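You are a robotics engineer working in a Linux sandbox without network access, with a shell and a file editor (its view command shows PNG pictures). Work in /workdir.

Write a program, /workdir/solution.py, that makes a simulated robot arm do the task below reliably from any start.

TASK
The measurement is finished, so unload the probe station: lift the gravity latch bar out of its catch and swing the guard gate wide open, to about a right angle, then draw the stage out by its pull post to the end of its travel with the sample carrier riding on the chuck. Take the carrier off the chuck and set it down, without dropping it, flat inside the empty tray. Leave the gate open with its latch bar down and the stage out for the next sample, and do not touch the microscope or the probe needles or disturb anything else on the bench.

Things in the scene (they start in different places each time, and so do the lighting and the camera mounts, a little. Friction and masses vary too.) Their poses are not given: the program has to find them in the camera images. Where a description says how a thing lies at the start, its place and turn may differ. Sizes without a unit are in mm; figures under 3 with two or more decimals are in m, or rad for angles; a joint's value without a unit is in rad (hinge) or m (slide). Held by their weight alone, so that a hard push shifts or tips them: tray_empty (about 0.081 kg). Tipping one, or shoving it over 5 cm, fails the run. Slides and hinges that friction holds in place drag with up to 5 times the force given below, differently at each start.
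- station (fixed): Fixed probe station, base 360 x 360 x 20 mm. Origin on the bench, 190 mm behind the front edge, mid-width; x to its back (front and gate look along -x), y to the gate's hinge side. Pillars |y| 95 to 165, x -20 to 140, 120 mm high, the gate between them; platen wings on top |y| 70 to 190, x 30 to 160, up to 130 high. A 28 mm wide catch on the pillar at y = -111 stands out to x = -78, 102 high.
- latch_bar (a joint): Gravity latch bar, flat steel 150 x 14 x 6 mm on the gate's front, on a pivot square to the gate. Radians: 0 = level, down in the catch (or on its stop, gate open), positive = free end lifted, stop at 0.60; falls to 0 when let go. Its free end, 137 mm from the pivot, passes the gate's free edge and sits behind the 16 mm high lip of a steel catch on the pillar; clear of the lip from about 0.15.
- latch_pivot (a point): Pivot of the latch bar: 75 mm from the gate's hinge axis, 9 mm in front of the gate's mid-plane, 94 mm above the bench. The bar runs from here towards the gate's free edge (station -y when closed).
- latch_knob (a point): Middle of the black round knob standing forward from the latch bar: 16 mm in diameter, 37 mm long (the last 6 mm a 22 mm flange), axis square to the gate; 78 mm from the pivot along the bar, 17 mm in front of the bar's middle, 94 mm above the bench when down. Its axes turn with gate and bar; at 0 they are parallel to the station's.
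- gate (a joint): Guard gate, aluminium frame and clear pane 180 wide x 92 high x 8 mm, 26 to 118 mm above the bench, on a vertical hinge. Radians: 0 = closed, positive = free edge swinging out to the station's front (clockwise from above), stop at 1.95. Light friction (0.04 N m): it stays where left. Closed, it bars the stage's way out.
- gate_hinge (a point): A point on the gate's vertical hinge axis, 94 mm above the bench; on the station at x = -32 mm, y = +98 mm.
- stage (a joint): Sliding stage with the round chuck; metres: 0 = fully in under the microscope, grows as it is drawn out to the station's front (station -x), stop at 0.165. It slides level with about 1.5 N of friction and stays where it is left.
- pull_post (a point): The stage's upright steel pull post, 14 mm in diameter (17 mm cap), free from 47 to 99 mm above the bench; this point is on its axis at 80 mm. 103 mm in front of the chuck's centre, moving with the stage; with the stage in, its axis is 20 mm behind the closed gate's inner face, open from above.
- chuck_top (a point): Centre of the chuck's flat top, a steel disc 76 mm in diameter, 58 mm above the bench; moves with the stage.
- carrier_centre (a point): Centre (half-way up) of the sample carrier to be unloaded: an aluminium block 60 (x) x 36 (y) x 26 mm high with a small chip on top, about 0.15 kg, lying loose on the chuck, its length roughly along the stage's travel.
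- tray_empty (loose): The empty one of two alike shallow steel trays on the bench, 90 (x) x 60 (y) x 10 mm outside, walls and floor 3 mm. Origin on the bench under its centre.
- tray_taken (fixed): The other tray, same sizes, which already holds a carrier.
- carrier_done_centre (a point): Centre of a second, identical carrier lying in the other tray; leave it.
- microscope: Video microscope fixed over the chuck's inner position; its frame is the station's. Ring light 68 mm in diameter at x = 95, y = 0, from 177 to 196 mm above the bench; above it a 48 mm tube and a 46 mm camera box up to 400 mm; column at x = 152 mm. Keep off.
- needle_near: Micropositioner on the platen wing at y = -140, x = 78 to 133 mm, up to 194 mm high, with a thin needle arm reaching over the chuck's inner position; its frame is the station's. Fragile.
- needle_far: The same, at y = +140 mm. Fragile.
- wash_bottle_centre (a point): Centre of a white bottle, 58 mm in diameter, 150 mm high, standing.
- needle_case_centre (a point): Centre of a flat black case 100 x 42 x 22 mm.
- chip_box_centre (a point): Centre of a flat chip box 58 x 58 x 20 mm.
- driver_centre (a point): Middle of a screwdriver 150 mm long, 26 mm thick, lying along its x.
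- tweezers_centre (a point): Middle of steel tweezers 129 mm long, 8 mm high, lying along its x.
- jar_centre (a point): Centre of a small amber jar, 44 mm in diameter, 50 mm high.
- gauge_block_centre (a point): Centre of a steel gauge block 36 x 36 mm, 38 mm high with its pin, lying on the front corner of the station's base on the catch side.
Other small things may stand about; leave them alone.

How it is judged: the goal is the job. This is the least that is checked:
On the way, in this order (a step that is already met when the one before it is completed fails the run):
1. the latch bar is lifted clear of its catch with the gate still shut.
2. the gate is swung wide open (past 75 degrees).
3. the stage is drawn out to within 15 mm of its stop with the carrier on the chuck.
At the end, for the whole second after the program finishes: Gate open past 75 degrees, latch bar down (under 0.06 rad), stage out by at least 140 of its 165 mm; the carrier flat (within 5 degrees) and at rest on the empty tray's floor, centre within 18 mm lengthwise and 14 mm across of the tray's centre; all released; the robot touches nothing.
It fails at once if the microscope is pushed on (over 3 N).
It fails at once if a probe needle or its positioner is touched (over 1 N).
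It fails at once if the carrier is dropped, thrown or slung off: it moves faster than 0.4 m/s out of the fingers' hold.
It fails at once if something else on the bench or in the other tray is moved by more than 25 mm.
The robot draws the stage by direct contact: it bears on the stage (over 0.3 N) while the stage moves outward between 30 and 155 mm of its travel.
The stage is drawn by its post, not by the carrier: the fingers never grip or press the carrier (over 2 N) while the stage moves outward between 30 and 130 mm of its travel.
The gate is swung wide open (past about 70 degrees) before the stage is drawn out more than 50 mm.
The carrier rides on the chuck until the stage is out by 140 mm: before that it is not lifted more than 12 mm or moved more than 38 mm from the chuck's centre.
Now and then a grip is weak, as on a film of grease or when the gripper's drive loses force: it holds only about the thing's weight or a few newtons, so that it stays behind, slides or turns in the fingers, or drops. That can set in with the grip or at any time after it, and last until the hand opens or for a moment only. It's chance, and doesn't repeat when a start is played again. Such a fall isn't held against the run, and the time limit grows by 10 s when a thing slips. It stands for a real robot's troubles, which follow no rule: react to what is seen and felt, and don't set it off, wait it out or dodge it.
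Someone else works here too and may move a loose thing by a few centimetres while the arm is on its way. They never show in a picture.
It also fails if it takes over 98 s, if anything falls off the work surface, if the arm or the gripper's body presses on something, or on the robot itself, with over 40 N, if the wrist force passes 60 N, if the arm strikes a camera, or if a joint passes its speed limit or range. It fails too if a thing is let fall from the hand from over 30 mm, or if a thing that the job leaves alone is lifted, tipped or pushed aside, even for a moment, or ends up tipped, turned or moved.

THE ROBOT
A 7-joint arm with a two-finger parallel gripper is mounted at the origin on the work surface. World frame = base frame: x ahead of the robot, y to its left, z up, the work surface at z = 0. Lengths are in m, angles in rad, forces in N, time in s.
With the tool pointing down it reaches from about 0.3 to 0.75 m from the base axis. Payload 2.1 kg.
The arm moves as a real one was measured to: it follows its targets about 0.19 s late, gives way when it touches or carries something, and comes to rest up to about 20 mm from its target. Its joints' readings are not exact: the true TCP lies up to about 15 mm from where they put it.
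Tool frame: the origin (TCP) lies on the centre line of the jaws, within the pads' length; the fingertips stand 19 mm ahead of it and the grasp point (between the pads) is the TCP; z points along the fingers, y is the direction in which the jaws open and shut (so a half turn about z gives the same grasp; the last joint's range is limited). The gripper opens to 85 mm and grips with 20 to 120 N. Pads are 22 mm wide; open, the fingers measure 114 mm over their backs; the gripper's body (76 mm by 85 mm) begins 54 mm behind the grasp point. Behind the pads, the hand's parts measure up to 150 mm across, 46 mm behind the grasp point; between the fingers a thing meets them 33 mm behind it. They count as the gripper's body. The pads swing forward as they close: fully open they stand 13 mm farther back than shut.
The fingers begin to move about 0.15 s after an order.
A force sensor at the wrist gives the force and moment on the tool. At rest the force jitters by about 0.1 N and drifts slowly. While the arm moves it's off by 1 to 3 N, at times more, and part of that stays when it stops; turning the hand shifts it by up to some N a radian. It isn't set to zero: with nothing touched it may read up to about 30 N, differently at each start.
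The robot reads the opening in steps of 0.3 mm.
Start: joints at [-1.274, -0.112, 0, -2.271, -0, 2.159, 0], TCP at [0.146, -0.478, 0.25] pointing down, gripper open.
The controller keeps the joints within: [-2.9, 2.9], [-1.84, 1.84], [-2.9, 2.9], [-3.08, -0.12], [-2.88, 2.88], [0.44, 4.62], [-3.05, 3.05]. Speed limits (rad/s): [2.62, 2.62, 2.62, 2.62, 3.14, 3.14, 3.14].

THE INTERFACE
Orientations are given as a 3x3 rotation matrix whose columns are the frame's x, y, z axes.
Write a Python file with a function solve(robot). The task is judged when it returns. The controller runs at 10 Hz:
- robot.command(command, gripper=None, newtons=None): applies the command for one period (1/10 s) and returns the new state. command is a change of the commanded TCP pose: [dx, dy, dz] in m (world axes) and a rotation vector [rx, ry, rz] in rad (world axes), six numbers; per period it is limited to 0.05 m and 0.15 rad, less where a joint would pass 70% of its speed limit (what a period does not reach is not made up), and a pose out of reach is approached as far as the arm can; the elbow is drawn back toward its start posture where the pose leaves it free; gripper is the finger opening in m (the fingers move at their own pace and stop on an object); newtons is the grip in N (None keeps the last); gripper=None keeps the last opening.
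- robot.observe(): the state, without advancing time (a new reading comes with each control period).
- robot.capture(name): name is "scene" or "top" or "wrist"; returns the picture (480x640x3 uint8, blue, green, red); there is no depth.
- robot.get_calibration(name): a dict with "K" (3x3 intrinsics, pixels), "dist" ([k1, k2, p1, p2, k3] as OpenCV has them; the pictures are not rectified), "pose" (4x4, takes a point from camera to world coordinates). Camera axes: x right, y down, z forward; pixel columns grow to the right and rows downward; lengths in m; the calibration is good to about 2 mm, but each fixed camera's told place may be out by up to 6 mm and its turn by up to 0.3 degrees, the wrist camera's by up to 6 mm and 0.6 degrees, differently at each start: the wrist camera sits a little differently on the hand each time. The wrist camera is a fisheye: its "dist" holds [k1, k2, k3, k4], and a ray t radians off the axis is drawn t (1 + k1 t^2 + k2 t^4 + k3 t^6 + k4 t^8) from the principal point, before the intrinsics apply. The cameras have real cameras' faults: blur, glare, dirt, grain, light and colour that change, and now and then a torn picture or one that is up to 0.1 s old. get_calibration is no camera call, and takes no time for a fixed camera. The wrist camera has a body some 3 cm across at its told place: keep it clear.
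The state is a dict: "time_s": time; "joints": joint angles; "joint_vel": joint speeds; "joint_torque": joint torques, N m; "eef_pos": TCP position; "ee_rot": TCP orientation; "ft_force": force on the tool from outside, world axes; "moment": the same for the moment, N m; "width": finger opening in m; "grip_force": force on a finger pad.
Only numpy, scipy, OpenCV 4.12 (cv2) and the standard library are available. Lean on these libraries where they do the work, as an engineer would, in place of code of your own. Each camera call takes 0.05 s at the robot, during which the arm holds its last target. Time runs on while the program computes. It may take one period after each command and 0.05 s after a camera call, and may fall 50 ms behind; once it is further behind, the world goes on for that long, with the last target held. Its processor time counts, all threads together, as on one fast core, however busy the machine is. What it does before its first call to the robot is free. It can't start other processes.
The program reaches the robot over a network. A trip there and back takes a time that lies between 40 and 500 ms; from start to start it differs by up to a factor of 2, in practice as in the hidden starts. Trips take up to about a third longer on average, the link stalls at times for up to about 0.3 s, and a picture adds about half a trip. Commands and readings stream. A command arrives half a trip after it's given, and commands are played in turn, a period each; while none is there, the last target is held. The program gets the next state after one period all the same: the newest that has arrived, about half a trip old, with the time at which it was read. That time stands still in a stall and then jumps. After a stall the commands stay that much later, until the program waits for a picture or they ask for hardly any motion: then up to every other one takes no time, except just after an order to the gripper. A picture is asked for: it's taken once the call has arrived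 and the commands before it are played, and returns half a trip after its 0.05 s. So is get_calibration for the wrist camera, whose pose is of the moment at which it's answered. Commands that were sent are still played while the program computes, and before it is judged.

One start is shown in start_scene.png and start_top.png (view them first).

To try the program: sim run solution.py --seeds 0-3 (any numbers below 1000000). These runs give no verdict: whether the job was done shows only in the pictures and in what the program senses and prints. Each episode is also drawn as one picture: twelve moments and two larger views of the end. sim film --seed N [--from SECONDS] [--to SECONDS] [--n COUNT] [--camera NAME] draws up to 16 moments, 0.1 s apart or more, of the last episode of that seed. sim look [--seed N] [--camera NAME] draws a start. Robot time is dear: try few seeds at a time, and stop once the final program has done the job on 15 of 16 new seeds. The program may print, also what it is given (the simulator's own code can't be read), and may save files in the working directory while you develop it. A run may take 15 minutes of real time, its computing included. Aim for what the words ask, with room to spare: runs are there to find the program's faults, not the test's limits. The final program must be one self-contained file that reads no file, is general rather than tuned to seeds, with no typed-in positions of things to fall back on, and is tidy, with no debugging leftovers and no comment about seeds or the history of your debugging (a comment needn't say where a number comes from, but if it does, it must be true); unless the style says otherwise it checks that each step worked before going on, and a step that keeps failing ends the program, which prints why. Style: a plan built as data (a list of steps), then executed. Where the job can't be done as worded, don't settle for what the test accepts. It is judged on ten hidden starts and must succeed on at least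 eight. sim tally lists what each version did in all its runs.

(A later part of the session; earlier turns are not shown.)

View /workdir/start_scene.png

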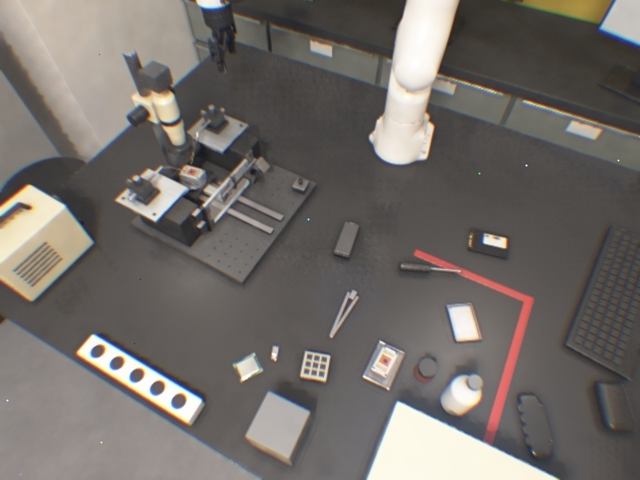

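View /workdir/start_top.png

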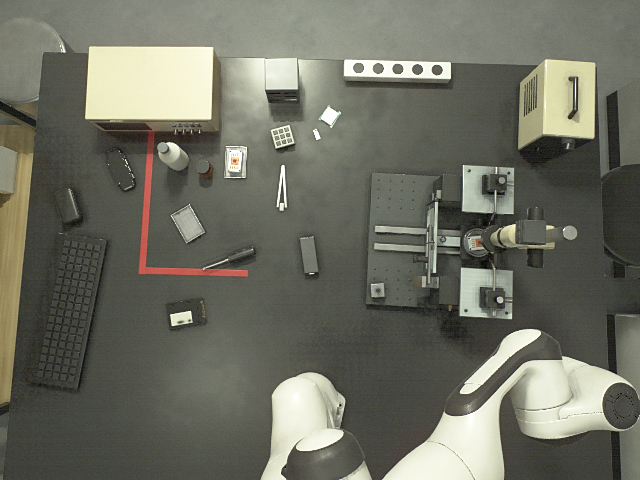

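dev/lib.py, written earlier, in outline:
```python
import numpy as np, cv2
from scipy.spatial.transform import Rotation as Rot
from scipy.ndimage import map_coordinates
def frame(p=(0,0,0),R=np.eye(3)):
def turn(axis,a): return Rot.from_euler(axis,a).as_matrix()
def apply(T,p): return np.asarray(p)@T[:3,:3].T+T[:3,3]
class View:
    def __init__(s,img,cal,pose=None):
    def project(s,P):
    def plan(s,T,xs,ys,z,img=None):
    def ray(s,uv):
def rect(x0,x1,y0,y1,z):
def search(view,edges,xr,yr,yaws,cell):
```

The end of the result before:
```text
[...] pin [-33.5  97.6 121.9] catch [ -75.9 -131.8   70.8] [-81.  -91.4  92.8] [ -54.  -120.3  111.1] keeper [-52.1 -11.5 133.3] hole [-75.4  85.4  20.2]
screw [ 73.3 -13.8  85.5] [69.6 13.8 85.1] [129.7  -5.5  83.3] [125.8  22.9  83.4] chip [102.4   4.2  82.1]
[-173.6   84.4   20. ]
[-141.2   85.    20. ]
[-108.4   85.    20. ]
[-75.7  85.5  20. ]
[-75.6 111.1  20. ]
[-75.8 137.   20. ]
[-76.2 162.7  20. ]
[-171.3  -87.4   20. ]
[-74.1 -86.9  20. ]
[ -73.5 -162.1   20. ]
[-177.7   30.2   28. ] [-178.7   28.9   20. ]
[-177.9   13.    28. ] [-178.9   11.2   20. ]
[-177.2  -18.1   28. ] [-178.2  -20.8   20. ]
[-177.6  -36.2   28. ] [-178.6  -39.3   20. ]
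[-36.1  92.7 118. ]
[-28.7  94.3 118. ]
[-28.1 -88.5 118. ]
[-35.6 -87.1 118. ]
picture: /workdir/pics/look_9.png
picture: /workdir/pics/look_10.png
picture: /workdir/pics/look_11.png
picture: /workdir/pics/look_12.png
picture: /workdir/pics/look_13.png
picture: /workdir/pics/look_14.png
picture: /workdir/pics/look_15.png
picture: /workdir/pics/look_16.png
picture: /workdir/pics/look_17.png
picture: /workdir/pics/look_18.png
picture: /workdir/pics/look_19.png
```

```bash
cd /workdir; python3 -c "
import cv2,numpy as np
im=[cv2.imread(f'pics/look_{i}.png')[240:] for i in [7]+list(range(9,20))]
cv2.imwrite('m2.png',np.vstack([np.hstack(im[i:i+3]) for i in (0,3,6,9)]))"
```

View /workdir/m.png

View /workdir/m2.png

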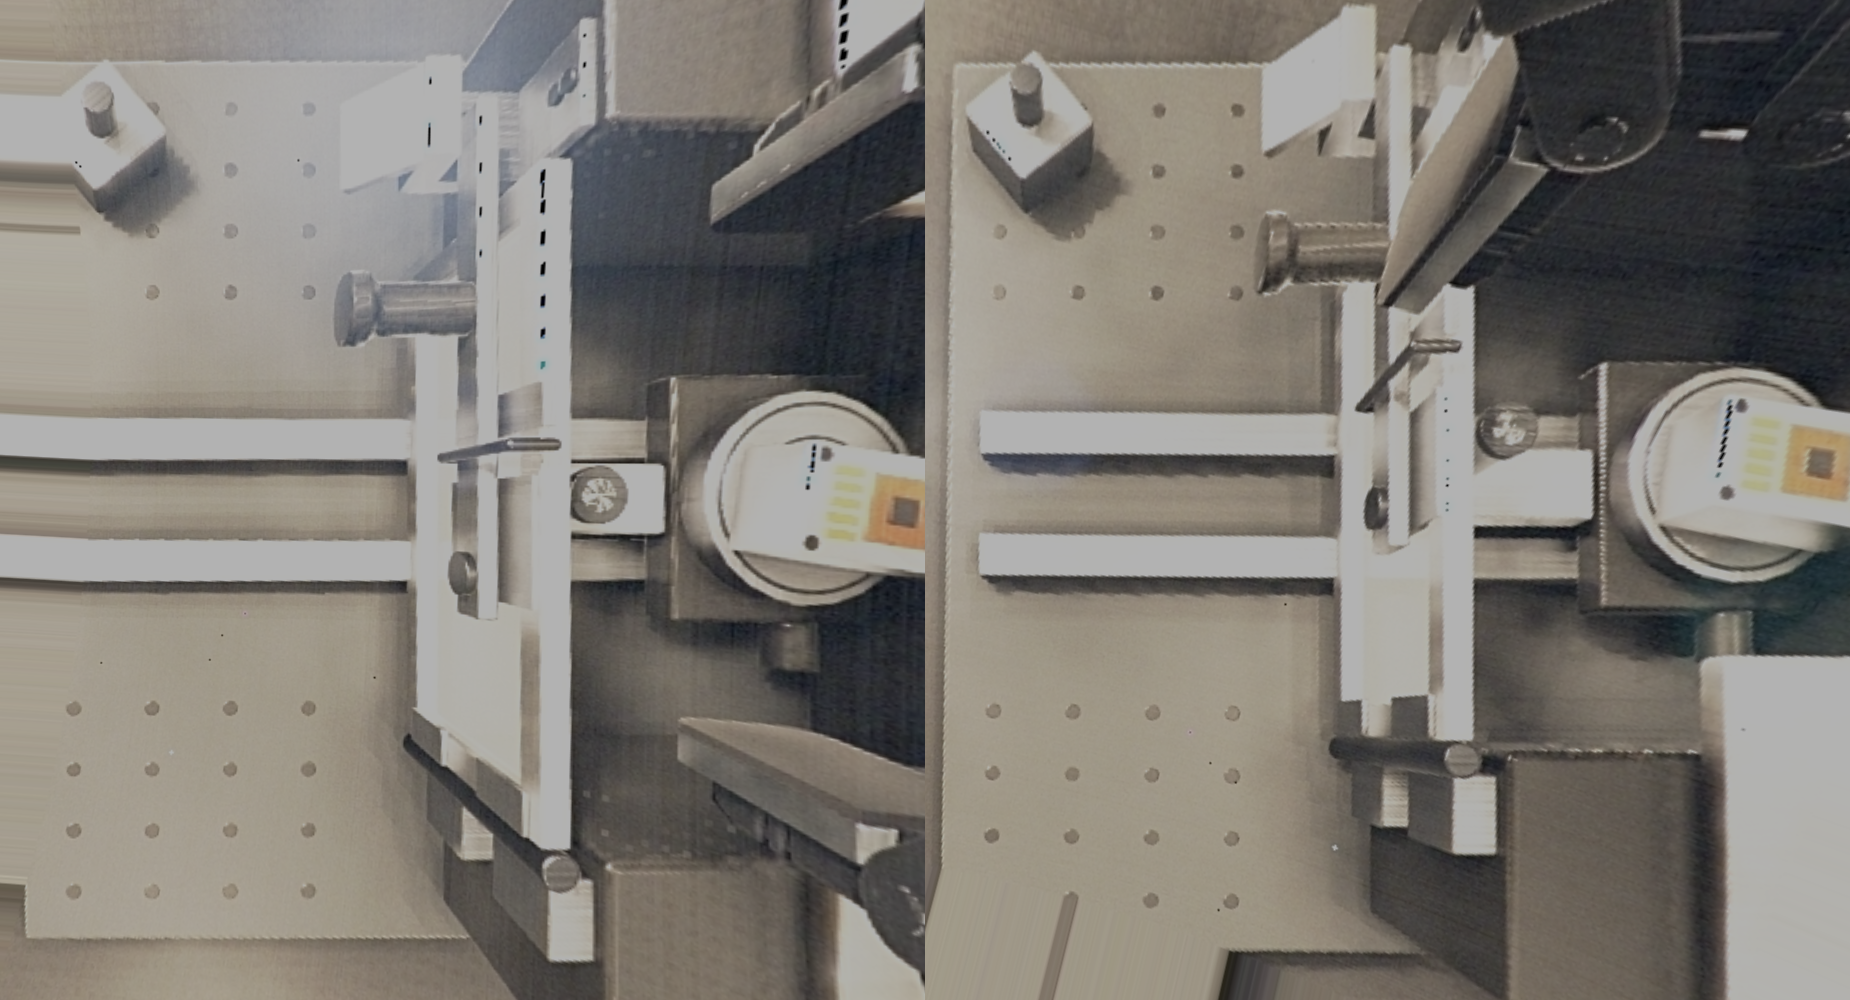

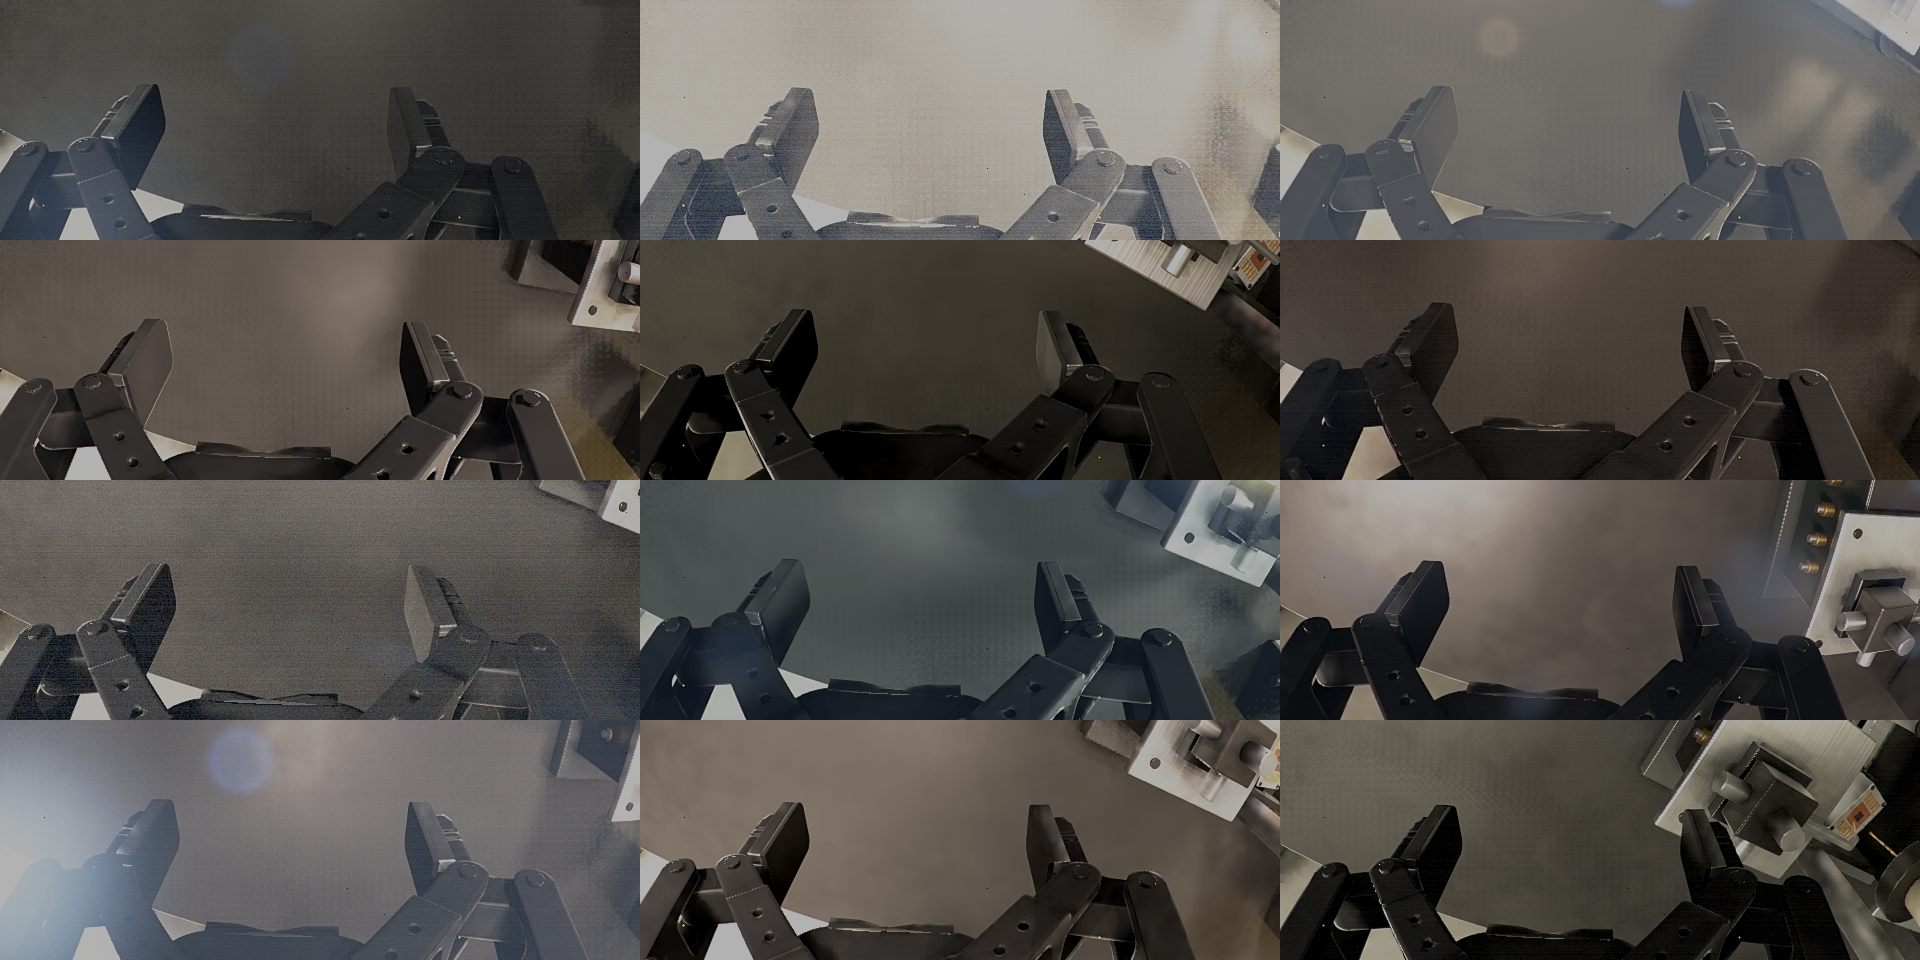

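```bash
cd /workdir; cat > dev/v.py <<'E'
import cv2,numpy as np,pickle
d=pickle.load(open('data/e1_0.pkl','rb'))
im=[s['wrist'].astype(float) for s in d['shots']]
m=((im[0]*2+im[8]+im[6]+im[7])/5*1.4).clip(0,255).astype(np.uint8)
z=lambda x0:cv2.resize(m[310:480,x0:x0+320],None,fx=5,fy=5,interpolation=cv2.INTER_CUBIC)
cv2.imwrite('m.png',np.vstack([z(0),z(320)]))
E
python3 dev/v.py
```

View /workdir/m.png

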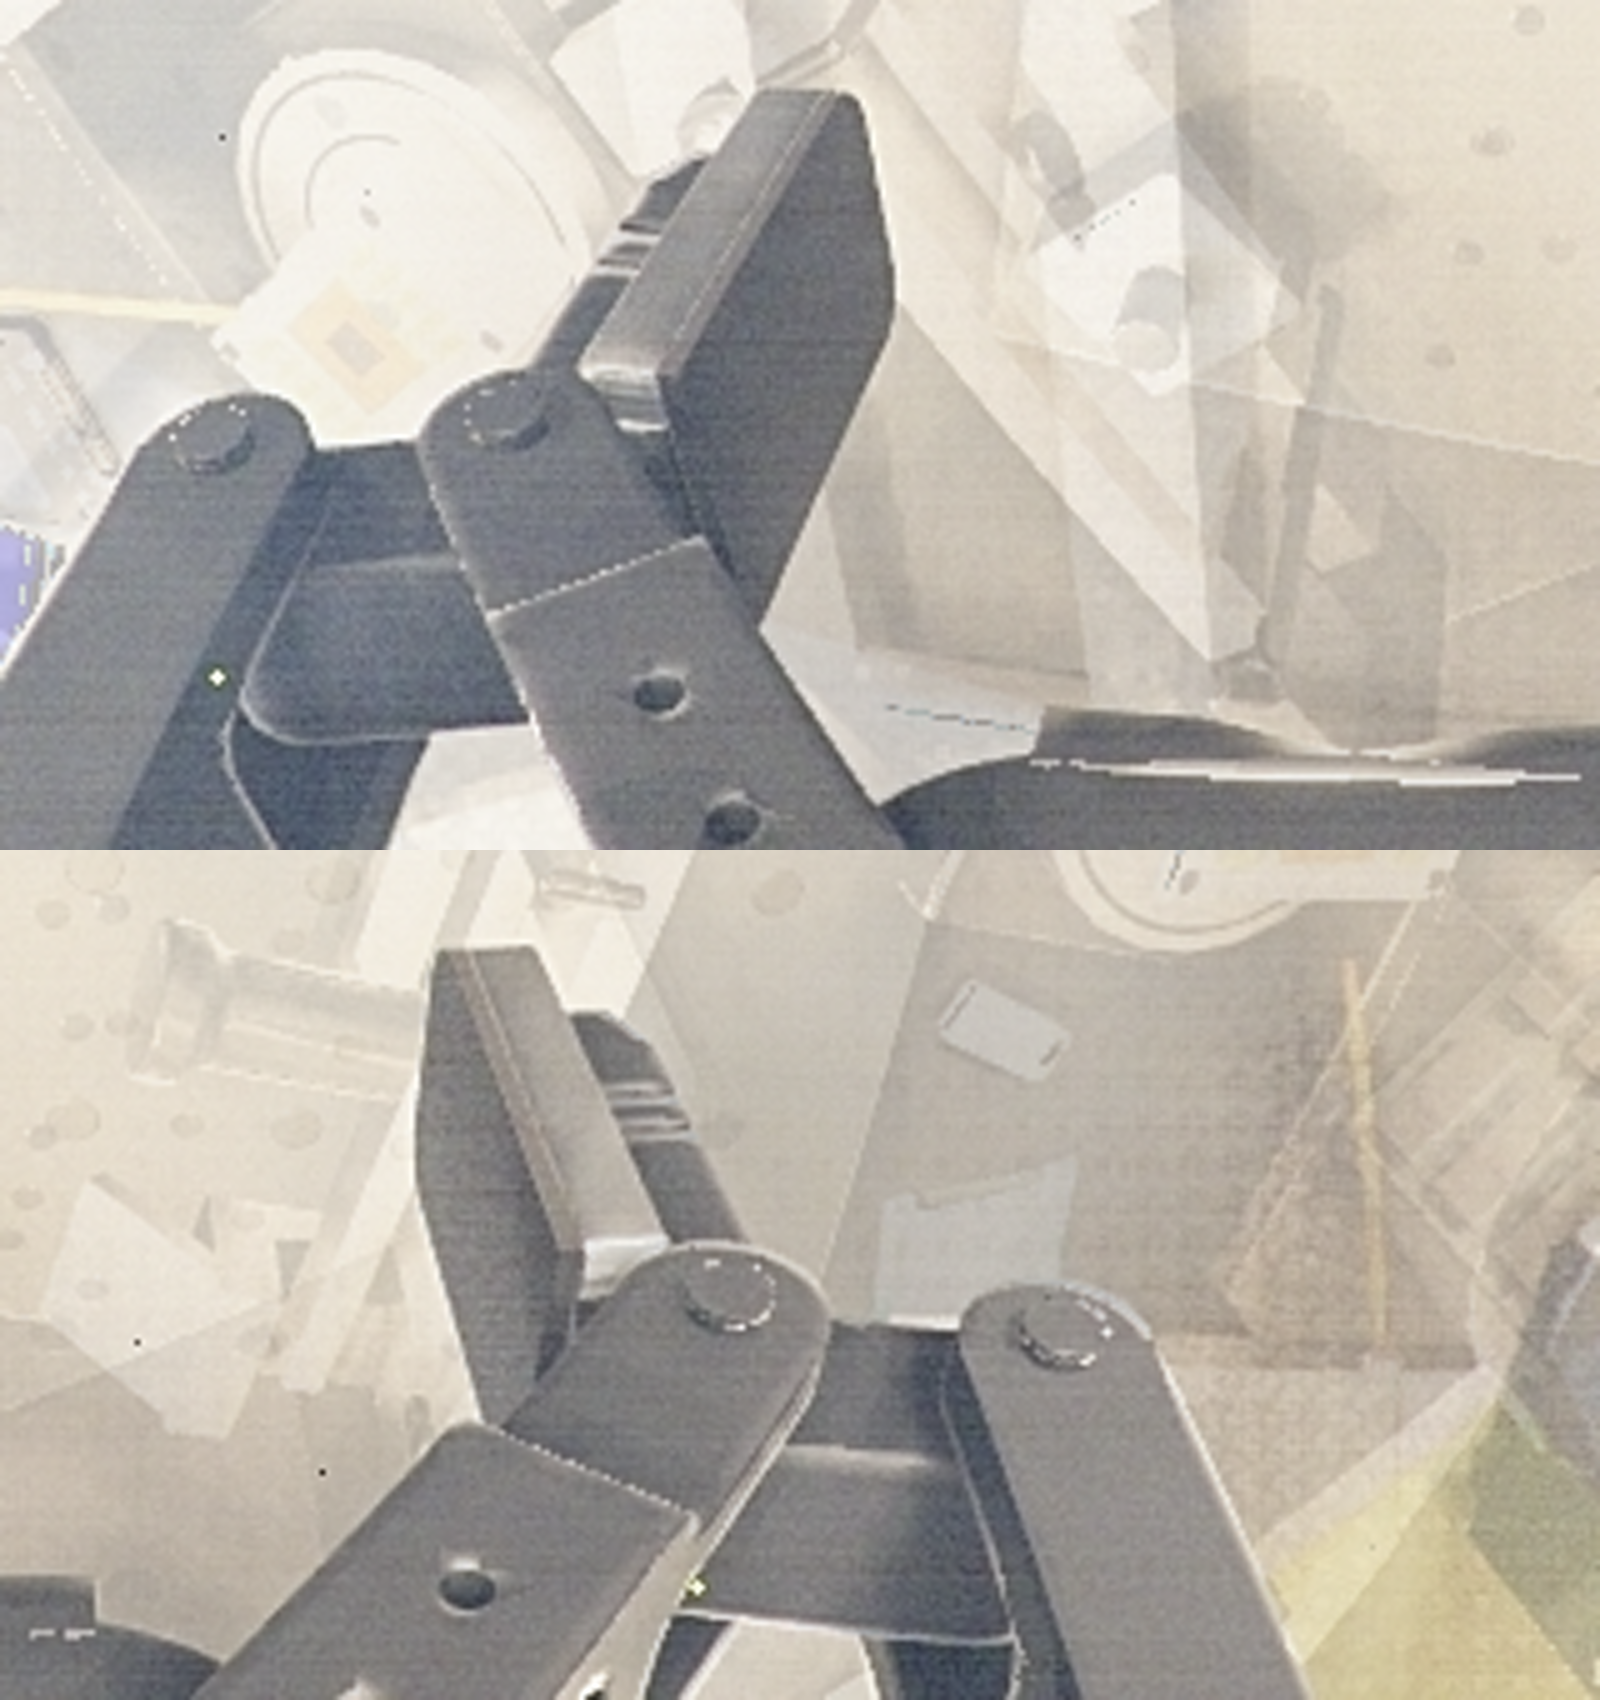

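```bash
cd /workdir; cat > dev/v.py <<'E'
import sys;sys.path.insert(0,'dev')
from lib import *
import pickle
from scipy.optimize import least_squares
np.set_printoptions(precision=1,suppress=True)
d=pickle.load(open('data/e1_0.pkl','rb'));s=d['shots'][0]
M=np.linalg.inv(frame(s['st']['eef_pos'],s['st']['ee_rot']))@s['wrist_cal']['pose']
L=lambda u,v:((u+.5)/5-.5,(v+.5)/5-.5+310);R=lambda u,v:((u+.5)/5-.5+320,(v-850+.5)/5-.5+310)
prs=[((858,93),(434,950)),((899,300),(412,1165)),((662,378),(560,1247)),((759,88),(533,946)),((503,410),(731,1292)),((210,428),(1060,1335)),((659,693),(467,1588)),((1046,708),(97,1577))]
U=np.array([[L(*a),R(*b)] for a,b in prs])
v=View(s['wrist'],s['wrist_cal'],M)
P0=np.array([(-11,42.75,6),(11,42.75,6),(-11,42.75,-31.5),(-11,50,6),(-19,50,-38),(-14,68,-40),(-19,35,-55),(0,18,-50.)])
W=np.zeros((8,3))+.001;W[:2]=3;W[2]=(3,3,.3);W[3]=(3,0,3)
def f(x):
    v.pose=frame(M[:3,3]+x[:3]*MM,Rot.from_rotvec(x[3:6]*.005).as_matrix()@M[:3,:3]);P=x[6:].reshape(-1,3)
    return np.r_[(v.project(P*MM)-U[:,0]).ravel(),(v.project(P*MM*[1,-1,1])-U[:,1]).ravel(),((P-P0)*W).ravel(),x[:3]*.1,x[3:6]*.5]
r=least_squares(f,np.r_[np.zeros(6),P0.ravel()]);f(r.x);print(r.x[:6],r.fun[:32]);print(r.x[6:].reshape(-1,3))
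def bp(u,ax,val):
    q=v.ray(u)[0];o=v.pose[:3,3];return (o+q*(val*MM-o[ax])/q[ax])/MM
print('pad inner');
for u in [L(864,115),L(893,260),L(890,330),L(770,600),R(430,975),R(417,1110),R(420,1210),R(475,1400)]: print(bp(u,1,42.75*np.sign(320-u[0])))
print('near face')
for u in [L(765,88),L(845,93),L(755,95),L(712,155),R(445,950),R(525,946),R(536,955),R(568,1015)]: print(bp(u,0,-11))
print('back')
for u in [L(650,185),L(535,365),R(655,1050),R(745,1238)]: print(bp(u,0,-7))
print('outer link')
for u in [L(2,672),L(135,455),L(180,412),L(245,392),L(295,405),R(1305,1690),R(1155,1340),R(1110,1295),R(1040,1283),R(980,1297)]: print(bp(u,0,-13.5))
print('inner link')
for u in [L(420,435),L(450,390),L(505,370),L(768,635),L(875,800),R(828,1310),R(800,1265),R(750,1243),R(445,1435),R(230,1660)]: print(bp(u,0,-19.5))
print('coupler')
for u in [L(320,450),L(412,441),R(835,1322),R(955,1330)]: print(bp(u,0,-7))
E
python3 dev/v.py
```

```text
[-4.4  1.7  3.2  0.4  0.   0.9] [-0.8 -1.  -0.1  1.9  0.9 -0.5  0.5 -0.9  0.  -0.3 -0.2  0.9  0.1 -0.5
  0.  -0.2 -0.1 -0.9 -0.4  1.3 -0.3  1.1  0.4 -0.9  0.   0.3 -0.1 -0.8
  0.   0.5  0.   0.2]
[[-10.5  42.5   5.8]
 [ 10.3  42.9   6.5]
 [-11.3  43.2 -30.1]
 [-10.5  50.    5.7]
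 [-11.9  51.8 -35.7]
 [-13.7  68.4 -44.1]
 [-13.7  32.7 -57.2]
 [ -5.2  16.6 -47.7]]
pad inner
[-7.3 42.7  7.2]
[ 6.  42.8  7.2]
[10.3 42.8  3.7]
[ 10.6  42.8 -26.7]
[ -7.4 -42.8   6.8]
[  4.2 -42.8   6.2]
[ 10.1 -42.8   1.4]
[  9.5 -42.8 -20.2]
near face
[-11.   49.1   4.3]
[-11.   42.6   4.2]
[-11.   49.5   3.2]
[-11.   49.7  -5.2]
[-11.  -43.    4.2]
[-11.  -48.9   4.3]
[-11.  -49.4   3.1]
[-11.  -49.8  -4.9]
back
[-7.  56.3 -3.7]
[ -7.   55.8 -25.5]
[ -7.  -56.9  -3.8]
[ -7.  -56.9 -25.1]
outer link
[-13.5  70.1 -65.9]
[-13.5  72.5 -47.1]
[-13.5  71.8 -42.6]
[-13.5  68.3 -39.7]
[-13.5  64.2 -40.1]
[-13.5 -70.3 -71.5]
[-13.5 -73.9 -45.9]
[-13.5 -72.9 -41.6]
[-13.5 -69.1 -39.7]
[-13.5 -65.1 -40.2]
inner link
[-19.5  49.2 -47.3]
[-19.5  49.2 -43.3]
[-19.5  46.8 -41. ]
[-19.5  25.2 -57.8]
[-19.5  17.6 -66.7]
[-19.5 -52.4 -46.2]
[-19.5 -52.1 -42.5]
[-19.5 -50.  -40.4]
[-19.5 -31.7 -52.5]
[-19.5 -20.9 -65.2]
coupler
[ -7.   66.7 -36.8]
[ -7.   60.8 -34.5]
[ -7.  -59.9 -33.7]
[ -7.  -67.1 -35.7]
```

```bash
cd /workdir; cat > dev/vis.py <<'E'
from collections import namedtuple

import cv2
import numpy as np
from scipy.optimize import least_squares
from scipy.spatial.transform import Rotation

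cv2.setNumThreads(1)
MM = 1e-3
DEG = np.pi / 180


# ---------------------------------------------------------------- geometry

def shift(x=0.0, y=0.0, z=0.0):
    T = np.eye(4)
    T[:3, 3] = x, y, z
    return T


def turn(x=0.0, y=0.0, z=0.0):
    """Rotation by the vector (x, y, z)."""
    T = np.eye(4)
    T[:3, :3] = cv2.Rodrigues(np.array([x, y, z], float))[0]
    return T


def frame(position, rotation):
    T = shift(*position)
    T[:3, :3] = rotation
    return T


def apply(T, points):
    return np.asarray(points) @ T[:3, :3].T + T[:3, 3]


def heading(T):
    return np.arctan2(T[1, 0], T[0, 0])


def nudged(T, d):
    """T moved by d = (x, y, z, yaw, roll, pitch) in its own axes; trailing values may be left out."""
    x, y, z, yaw, roll, pitch = np.pad(d, (0, 6 - len(d)))
    return T @ shift(x, y, z) @ turn(z=yaw) @ turn(roll, pitch)


# ---------------------------------------------------------------- outlines of things
# An outline is an array of samples, each a row of: point, a point just further along the edge, and
# polarity (+1: brighter on the left as the camera sees it, -1: darker there, 0: either).

def path(corners, polarity=0, spacing=5.0):
    """Outline along a polyline given in mm."""
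    rows = []
    for a, b in zip(np.array(corners[:-1], float), np.array(corners[1:], float)):
        length = np.linalg.norm(b - a)
        count = max(1, round(length / spacing))
        for u in (np.arange(count) + 0.5) / count:
            point = a + u * (b - a)
            rows.append([*point * MM, *(point + 0.2 * (b - a) / length) * MM, polarity])
    return np.array(rows)


def box(x0, x1, y0, y1, z, polarity=0, spacing=5.0):
    """Level rectangle; polarity +1 is bright inside."""
    return path([(x0, y0, z), (x1, y0, z), (x1, y1, z), (x0, y1, z), (x0, y0, z)], polarity, spacing)


def ring(x, y, z, radius, polarity=0, count=4):
    """Level circle; polarity +1 is bright inside."""
    angles = (np.arange(count + 1) + 0.5) * 2 * np.pi / count
    reach = radius / np.cos(np.pi / count)
    return path([(x + reach * np.cos(a), y + reach * np.sin(a), z) for a in angles], polarity, 1e3)


def both_sides(*outlines):
    """The outlines with their mirror image in y."""
    half = np.vstack(outlines)
    return np.vstack([half, half * [1, -1, 1, 1, -1, 1, -1]])


def placed(T, outline):
    return np.c_[apply(T, outline[:, :3]), apply(T, outline[:, 3:6]), outline[:, 6]]


# ---------------------------------------------------------------- seeing

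Fit = namedtuple("Fit", "value score")


class View:
    """A picture with its camera's model."""

    def __init__(self, picture, calibration, pose=None):
        self.picture = picture
        self.K = np.array(calibration["K"], float)
        self.dist = np.array(calibration["dist"], float)
        self.pose = np.array(calibration["pose"] if pose is None else pose, float)
        # Blue counts most: the carrier's orange chip and gold pads are dark in it.
        self.grey = picture.astype(np.float32) @ np.float32([0.5, 0.35, 0.15])
        self._slopes = {}

    def project(self, points):
        c = (points - self.pose[:3, 3]) @ self.pose[:3, :3]
        if len(self.dist) == 4:
            r = np.hypot(c[..., 0], c[..., 1]) + 1e-12
            t = np.arctan2(r, c[..., 2])
            xy = c[..., :2] * (t * np.polyval([*self.dist[::-1], 1], t * t) / r)[..., None]
        else:
            k1, k2, p1, p2, k3 = self.dist
            x, y = c[..., 0] / c[..., 2], c[..., 1] / c[..., 2]
            r2 = np.minimum(x * x + y * y, 1.5)
            gain = np.polyval([k3, k2, k1, 1], r2)
            xy = np.stack([x * gain + 2 * p1 * x * y + p2 * (r2 + 2 * x * x),
                           y * gain + 2 * p2 * x * y + p1 * (r2 + 2 * y * y)], -1)
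        return xy * self.K.diagonal()[:2] + self.K[:2, 2]

    def plan(self, image, xs, ys, z):
        """The image as it falls on a level grid at height z."""
        X, Y = np.meshgrid(xs, ys)
        pixels = self.project(np.dstack([X, Y, np.full_like(X, z)])).astype(np.float32)
        return cv2.remap(image, pixels, None, cv2.INTER_LINEAR, borderMode=cv2.BORDER_REPLICATE)

    def slopes(self, blur):
        if blur not in self._slopes:
            self._slopes[blur] = soft_slopes(self.grey, blur)
        return self._slopes[blur]

    def trace(self, outline):
        """Pixels of the outline's samples, and unit normals pointing to the edge's left."""
        pixels = self.project(outline[:, :3])
        along = self.project(outline[:, 3:6]) - pixels
        along /= np.linalg.norm(along, axis=1, keepdims=True)
        return pixels, along[:, ::-1] * [1, -1]

    def response(self, pixels, normals, polarity, blur):
        """How well the picture shows an edge at pixels[..., sample, :], from -1 to 1."""
        slope = cv2.remap(self.slopes(blur), pixels.astype(np.float32), None, cv2.INTER_LINEAR)
        across = slope[..., 0] * normals[:, 0] + slope[..., 1] * normals[:, 1]
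        along = slope[..., 0] * normals[:, 1] - slope[..., 1] * normals[:, 0]
        return np.where(polarity == 0, np.abs(across) - np.abs(along), across * polarity)

    def score(self, outline, blur=1.0):
        pixels, normals = self.trace(outline)
        return self.response(pixels[None], normals, outline[:, 6], blur).mean()

    def edge_points(self, outline, radius):
        """For each sample: the likeliest edge pixel across it, the normal, and a weight."""
        pixels, normals = self.trace(outline)
        offsets = np.linspace(-radius, radius, 25)
        profile = self.response(pixels + offsets[:, None, None] * normals, normals, outline[:, 6], 1.0)
        best = (profile * (1 - 0.3 * (offsets[:, None] / radius) ** 2)).argmax(0)
        weight = profile[best, np.arange(len(best))].clip(0) * (np.abs(offsets[best]) < radius)
        return pixels + offsets[best, None] * normals, normals, weight


def soft_slopes(grey, blur):
    """Image gradient with its length squashed below 1, so that faint and strong edges count alike."""
    smooth = cv2.GaussianBlur(grey, (0, 0), blur)
    slope = np.dstack([cv2.Sobel(smooth, -1, 1, 0), cv2.Sobel(smooth, -1, 0, 1)]) / 8
    size = np.hypot(slope[..., 0], slope[..., 1])
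    knee = max(2.0 * np.median(size[::4, ::4]), 2.0 / blur)
    return slope / (size + knee)[..., None]


def refine(views, model, start, spread, radii=(6, 4, 2.5, 2)):
    """Fit the parameters of model (parameters -> outline) to the edges nearby.

    spread is how far each parameter is expected to lie from zero.
    """
    spread = np.array(spread, float)
    value = np.array(start, float)
    for radius in radii:
        outline = model(value)
        moved = [model(value + 1e-3 * row)[:, :3] for row in np.diag(spread)]
        rows, gaps, weights = [], [], []
        for view in views:
            pixels = view.project(outline[:, :3])
            found, normals, weight = view.edge_points(outline, radius)
            rows.append(np.array([((view.project(m) - pixels) * normals).sum(1) for m in moved]).T / 1e-3)
            gaps.append(((found - pixels) * normals).sum(1))
            weights.append(weight)
        J, gap, weight = np.vstack(rows), np.concatenate(gaps), np.concatenate(weights)

        def residuals(step):
            miss = (J @ step - gap) / (0.3 * radius)
            return np.r_[0.5 * weight * np.sign(miss) * np.sqrt(np.log1p(miss ** 2)), value / spread + step]

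        value = value + spread * least_squares(residuals, np.zeros(len(value)), method="lm", xtol=1e-3).x
    return Fit(value, np.mean([view.score(model(value)) for view in views]))


def locate(views, model, spread, reach, counts, tries=3):
    """Search a grid (+-reach, counts) over the model's leading parameters, then refine the best."""
    axes = [np.linspace(-r, r, n) if n > 1 else [0.0] for r, n in zip(reach, counts)]
    grid = np.stack(np.meshgrid(*axes, indexing="ij"), -1).reshape(-1, len(axes))
    basis = np.eye(len(spread))[:len(axes)]
    outline = model(np.zeros(len(spread)))
    keep = slice(None, None, 1 + len(outline) // 250)
    scores = np.zeros(len(grid))
    for view in views:
        pixels, normals = view.trace(outline[keep])
        J = np.array([view.project(model(1e-4 * row)[keep, :3]) - pixels for row in basis]) / 1e-4
        shifted = pixels.astype(np.float32) + np.tensordot(grid.astype(np.float32), J.astype(np.float32), 1)
        scores += view.response(shifted, normals.astype(np.float32), outline[keep, 6], 2.5).mean(1)
    cells = np.array(np.unravel_index(np.arange(len(grid)), counts)).T
    fits = []
    for _ in range(tries):
        best = scores.argmax()
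        fits.append(refine(views, model, grid[best] @ basis, spread))
        scores[np.abs(cells - cells[best]).max(1) <= 1] = -np.inf
    return max(fits, key=lambda fit: fit.score)


def sweep(views, outline, xs, ys, yaws):
    """Score a level outline at every [yaw, y, x] of a grid with square cells."""
    cell = xs[1] - xs[0]
    half = int(np.hypot(*outline[:, :2].T).max() / cell) + 2
    wide_xs, wide_ys = (v[0] + cell * np.arange(-half, len(v) + half) for v in (xs, ys))
    scores = np.zeros((len(yaws), len(ys), len(xs)), np.float32)
    for z in np.unique(outline[:, 2]):
        slope = np.mean([soft_slopes(v.plan(v.grey, wide_xs, wide_ys, z), 1.0) for v in views], 0)
        for score, yaw in zip(scores, yaws):
            part = placed(turn(z=yaw), outline[outline[:, 2] == z])
            along = part[:, 3:5] - part[:, :2]
            left = along[:, ::-1] * [-1, 1] / np.linalg.norm(along, axis=1, keepdims=True)
            column, row = np.rint(part[:, :2] / cell).astype(int).T + half
            template = np.zeros((2 * half + 1, 2 * half + 1, 2), np.float32)
            np.add.at(template, (row, column), left * part[:, 6:])
            score += cv2.matchTemplate(slope, template, cv2.TM_CCORR)
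    return scores / len(outline)
E
cat > dev/draw.py <<'E'
def draw(view,outs,z=2):
    im=cv2.resize(view.picture,None,fx=z,fy=z,interpolation=cv2.INTER_CUBIC)
    for o in outs:
        px,n=view.trace(o);r=view.response(px[None],n,o[:,6],1.0)[0]
        for p,q in zip(px,r):
            if np.abs(p).max()<2000: cv2.circle(im,tuple(np.rint(((p+.5)*z-.5)*16).astype(int).tolist()),20,(0,255,0) if q>.25 else (0,0,255),-1,cv2.LINE_AA,4)
    return im
def tile(ims,n):
    ims=list(ims)+[ims[0]*0]*(-len(ims)%n)
    return np.vstack([np.hstack(ims[i:i+n]) for i in range(0,len(ims),n)])
E
cat > dev/t2.py <<'E'
exec(open('dev/vis.py').read());exec(open('dev/draw.py').read())
import pickle,time
np.set_printoptions(precision=2,suppress=True,linewidth=150)
d=pickle.load(open('data/e1_0.pkl','rb'));s=d['shots'][0]
inv=np.linalg.inv
M=inv(frame(s['st']['eef_pos'],s['st']['ee_rot']))@s['wrist_cal']['pose']
FING=both_sides(path([(-11,49.7,-5),(-11,49.2,4.3)],1,2),path([(-11,49,4.3),(-11,43,4.3)],1,1.5),
 path([(-7.3,42.75,7),(6,42.75,6.9)],1,2),path([(10.2,42.75,2.5),(10.2,42.75,-22)],1,2),
 path([(-7,56.5,-24),(-7,56.5,-4)],1,2.5),path([(-13.5,70.2,-68),(-13.5,73.2,-46.5),(-13.5,72.4,-42.1),(-13.5,68.7,-39.7),(-13.5,64.6,-40.1)],1,2.5),
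 path([(-7,66.9,-36.2),(-7,60.4,-34.1)],1,2),path([(-13.7,29,-51),(-13.7,19,-63.5)],1,2))
def fm(views):
    return locate(views,lambda x:placed(nudged(np.eye(4),x),FING),[.004]*3+[.006]*3,[.008]*3,[11,11,7])
vs=[View(s['wrist'],s['wrist_cal'],M) for s in d['shots']]
for i in (0,1,2,3,4,5,6,7,8,11):
    t=time.time();f=fm([vs[i]]);print(i,f.value*1e3,f.score,time.time()-t)
ims=[draw(vs[0],[placed(nudged(np.eye(4),fm([vs[0]]).value),FING)])[560:]]
for i in [7]+list(range(9,20)):
    v=View(cv2.imread(f'pics/look_{i}.png'),s['wrist_cal'],M);f=fm([v]);print(i,f.value*1e3,f.score);ims.append(draw(v,[placed(nudged(np.eye(4),f.value),FING)])[560:])
cv2.imwrite('m.png',tile(ims[:10],2))
E
python3 dev/t2.py
```

View /workdir/m.png

```text
0 [ 4.38 -2.   -3.3  -6.1  -1.68 -4.52] 0.8201922581385185 0.045588016510009766
1 [ 4.52 -2.17 -3.36 -5.97 -1.7  -4.41] 0.499354457647766 0.04677891731262207
2 [ 4.67 -2.13 -3.4  -6.69 -0.93 -2.45] 0.4742247272016744 0.04775810241699219
3 [ 4.56 -2.06 -3.07 -7.07 -3.34 -3.52] 0.6063844852150145 0.05834460258483887
4 [ 7.34 -0.37 -0.95  0.86  5.01  1.12] 0.42203163787117065 0.06428122520446777
5 [ 4.58 -2.11 -3.63 -4.75 -1.28 -4.3 ] 0.3458234389770943 0.06076478958129883
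6 [ 4.31 -2.18 -3.39 -5.86  0.   -2.63] 0.718291277122354 0.04214215278625488
7 [ 4.88 -2.25 -2.52 -3.06 -4.26 -1.75] 0.5719255921817663 0.043668270111083984
8 [ 4.35 -2.17 -3.45 -5.76  0.7  -4.35] 0.45300741059929084 0.04986834526062012
11 [ 4.75 -1.85 -2.36 -3.79 -7.57 -5.13] 0.6490150507540989 0.058846235275268555
7 [ 3.97  3.88 -1.78 -3.45 -1.97  2.36] 0.6433793723430486
9 [ 4.39 -2.   -3.28 -6.07 -1.67 -4.81] 0.8211904296541417
10 [ 5.7  -0.55 -0.73 -1.02  7.31 -1.86] 0.685253234746541
11 [ 0.64 -0.01 -3.76 -3.91 -0.24 -2.76] 0.744544289647154
12 [ 0.48 -0.28  3.93 -7.68 -1.41 -0.22] 0.5350992413831644
13 [-2.61 -1.36  1.88  0.28  7.77 -2.81] 0.7554166650971437
14 [ 3.3  -0.92 -4.04  1.12  7.7  -0.62] 0.39948050694996856
15 [ 1.63  1.62 -1.78 -3.97  0.29  1.05] 0.7323183550222376
16 [ 2.46  2.15 -2.56 -0.25  8.12  0.78] 0.7974952290820181
17 [ 1.46 -2.38 -2.6  -2.19  4.98 -4.17] 0.6639834220490873
18 [ 5.06  3.66  1.65 -6.7   0.71 -0.87] 0.8106793502199489
19 [ 6.   -1.63  0.8  -1.75  6.77 -0.2 ] 0.8310425715235047
```

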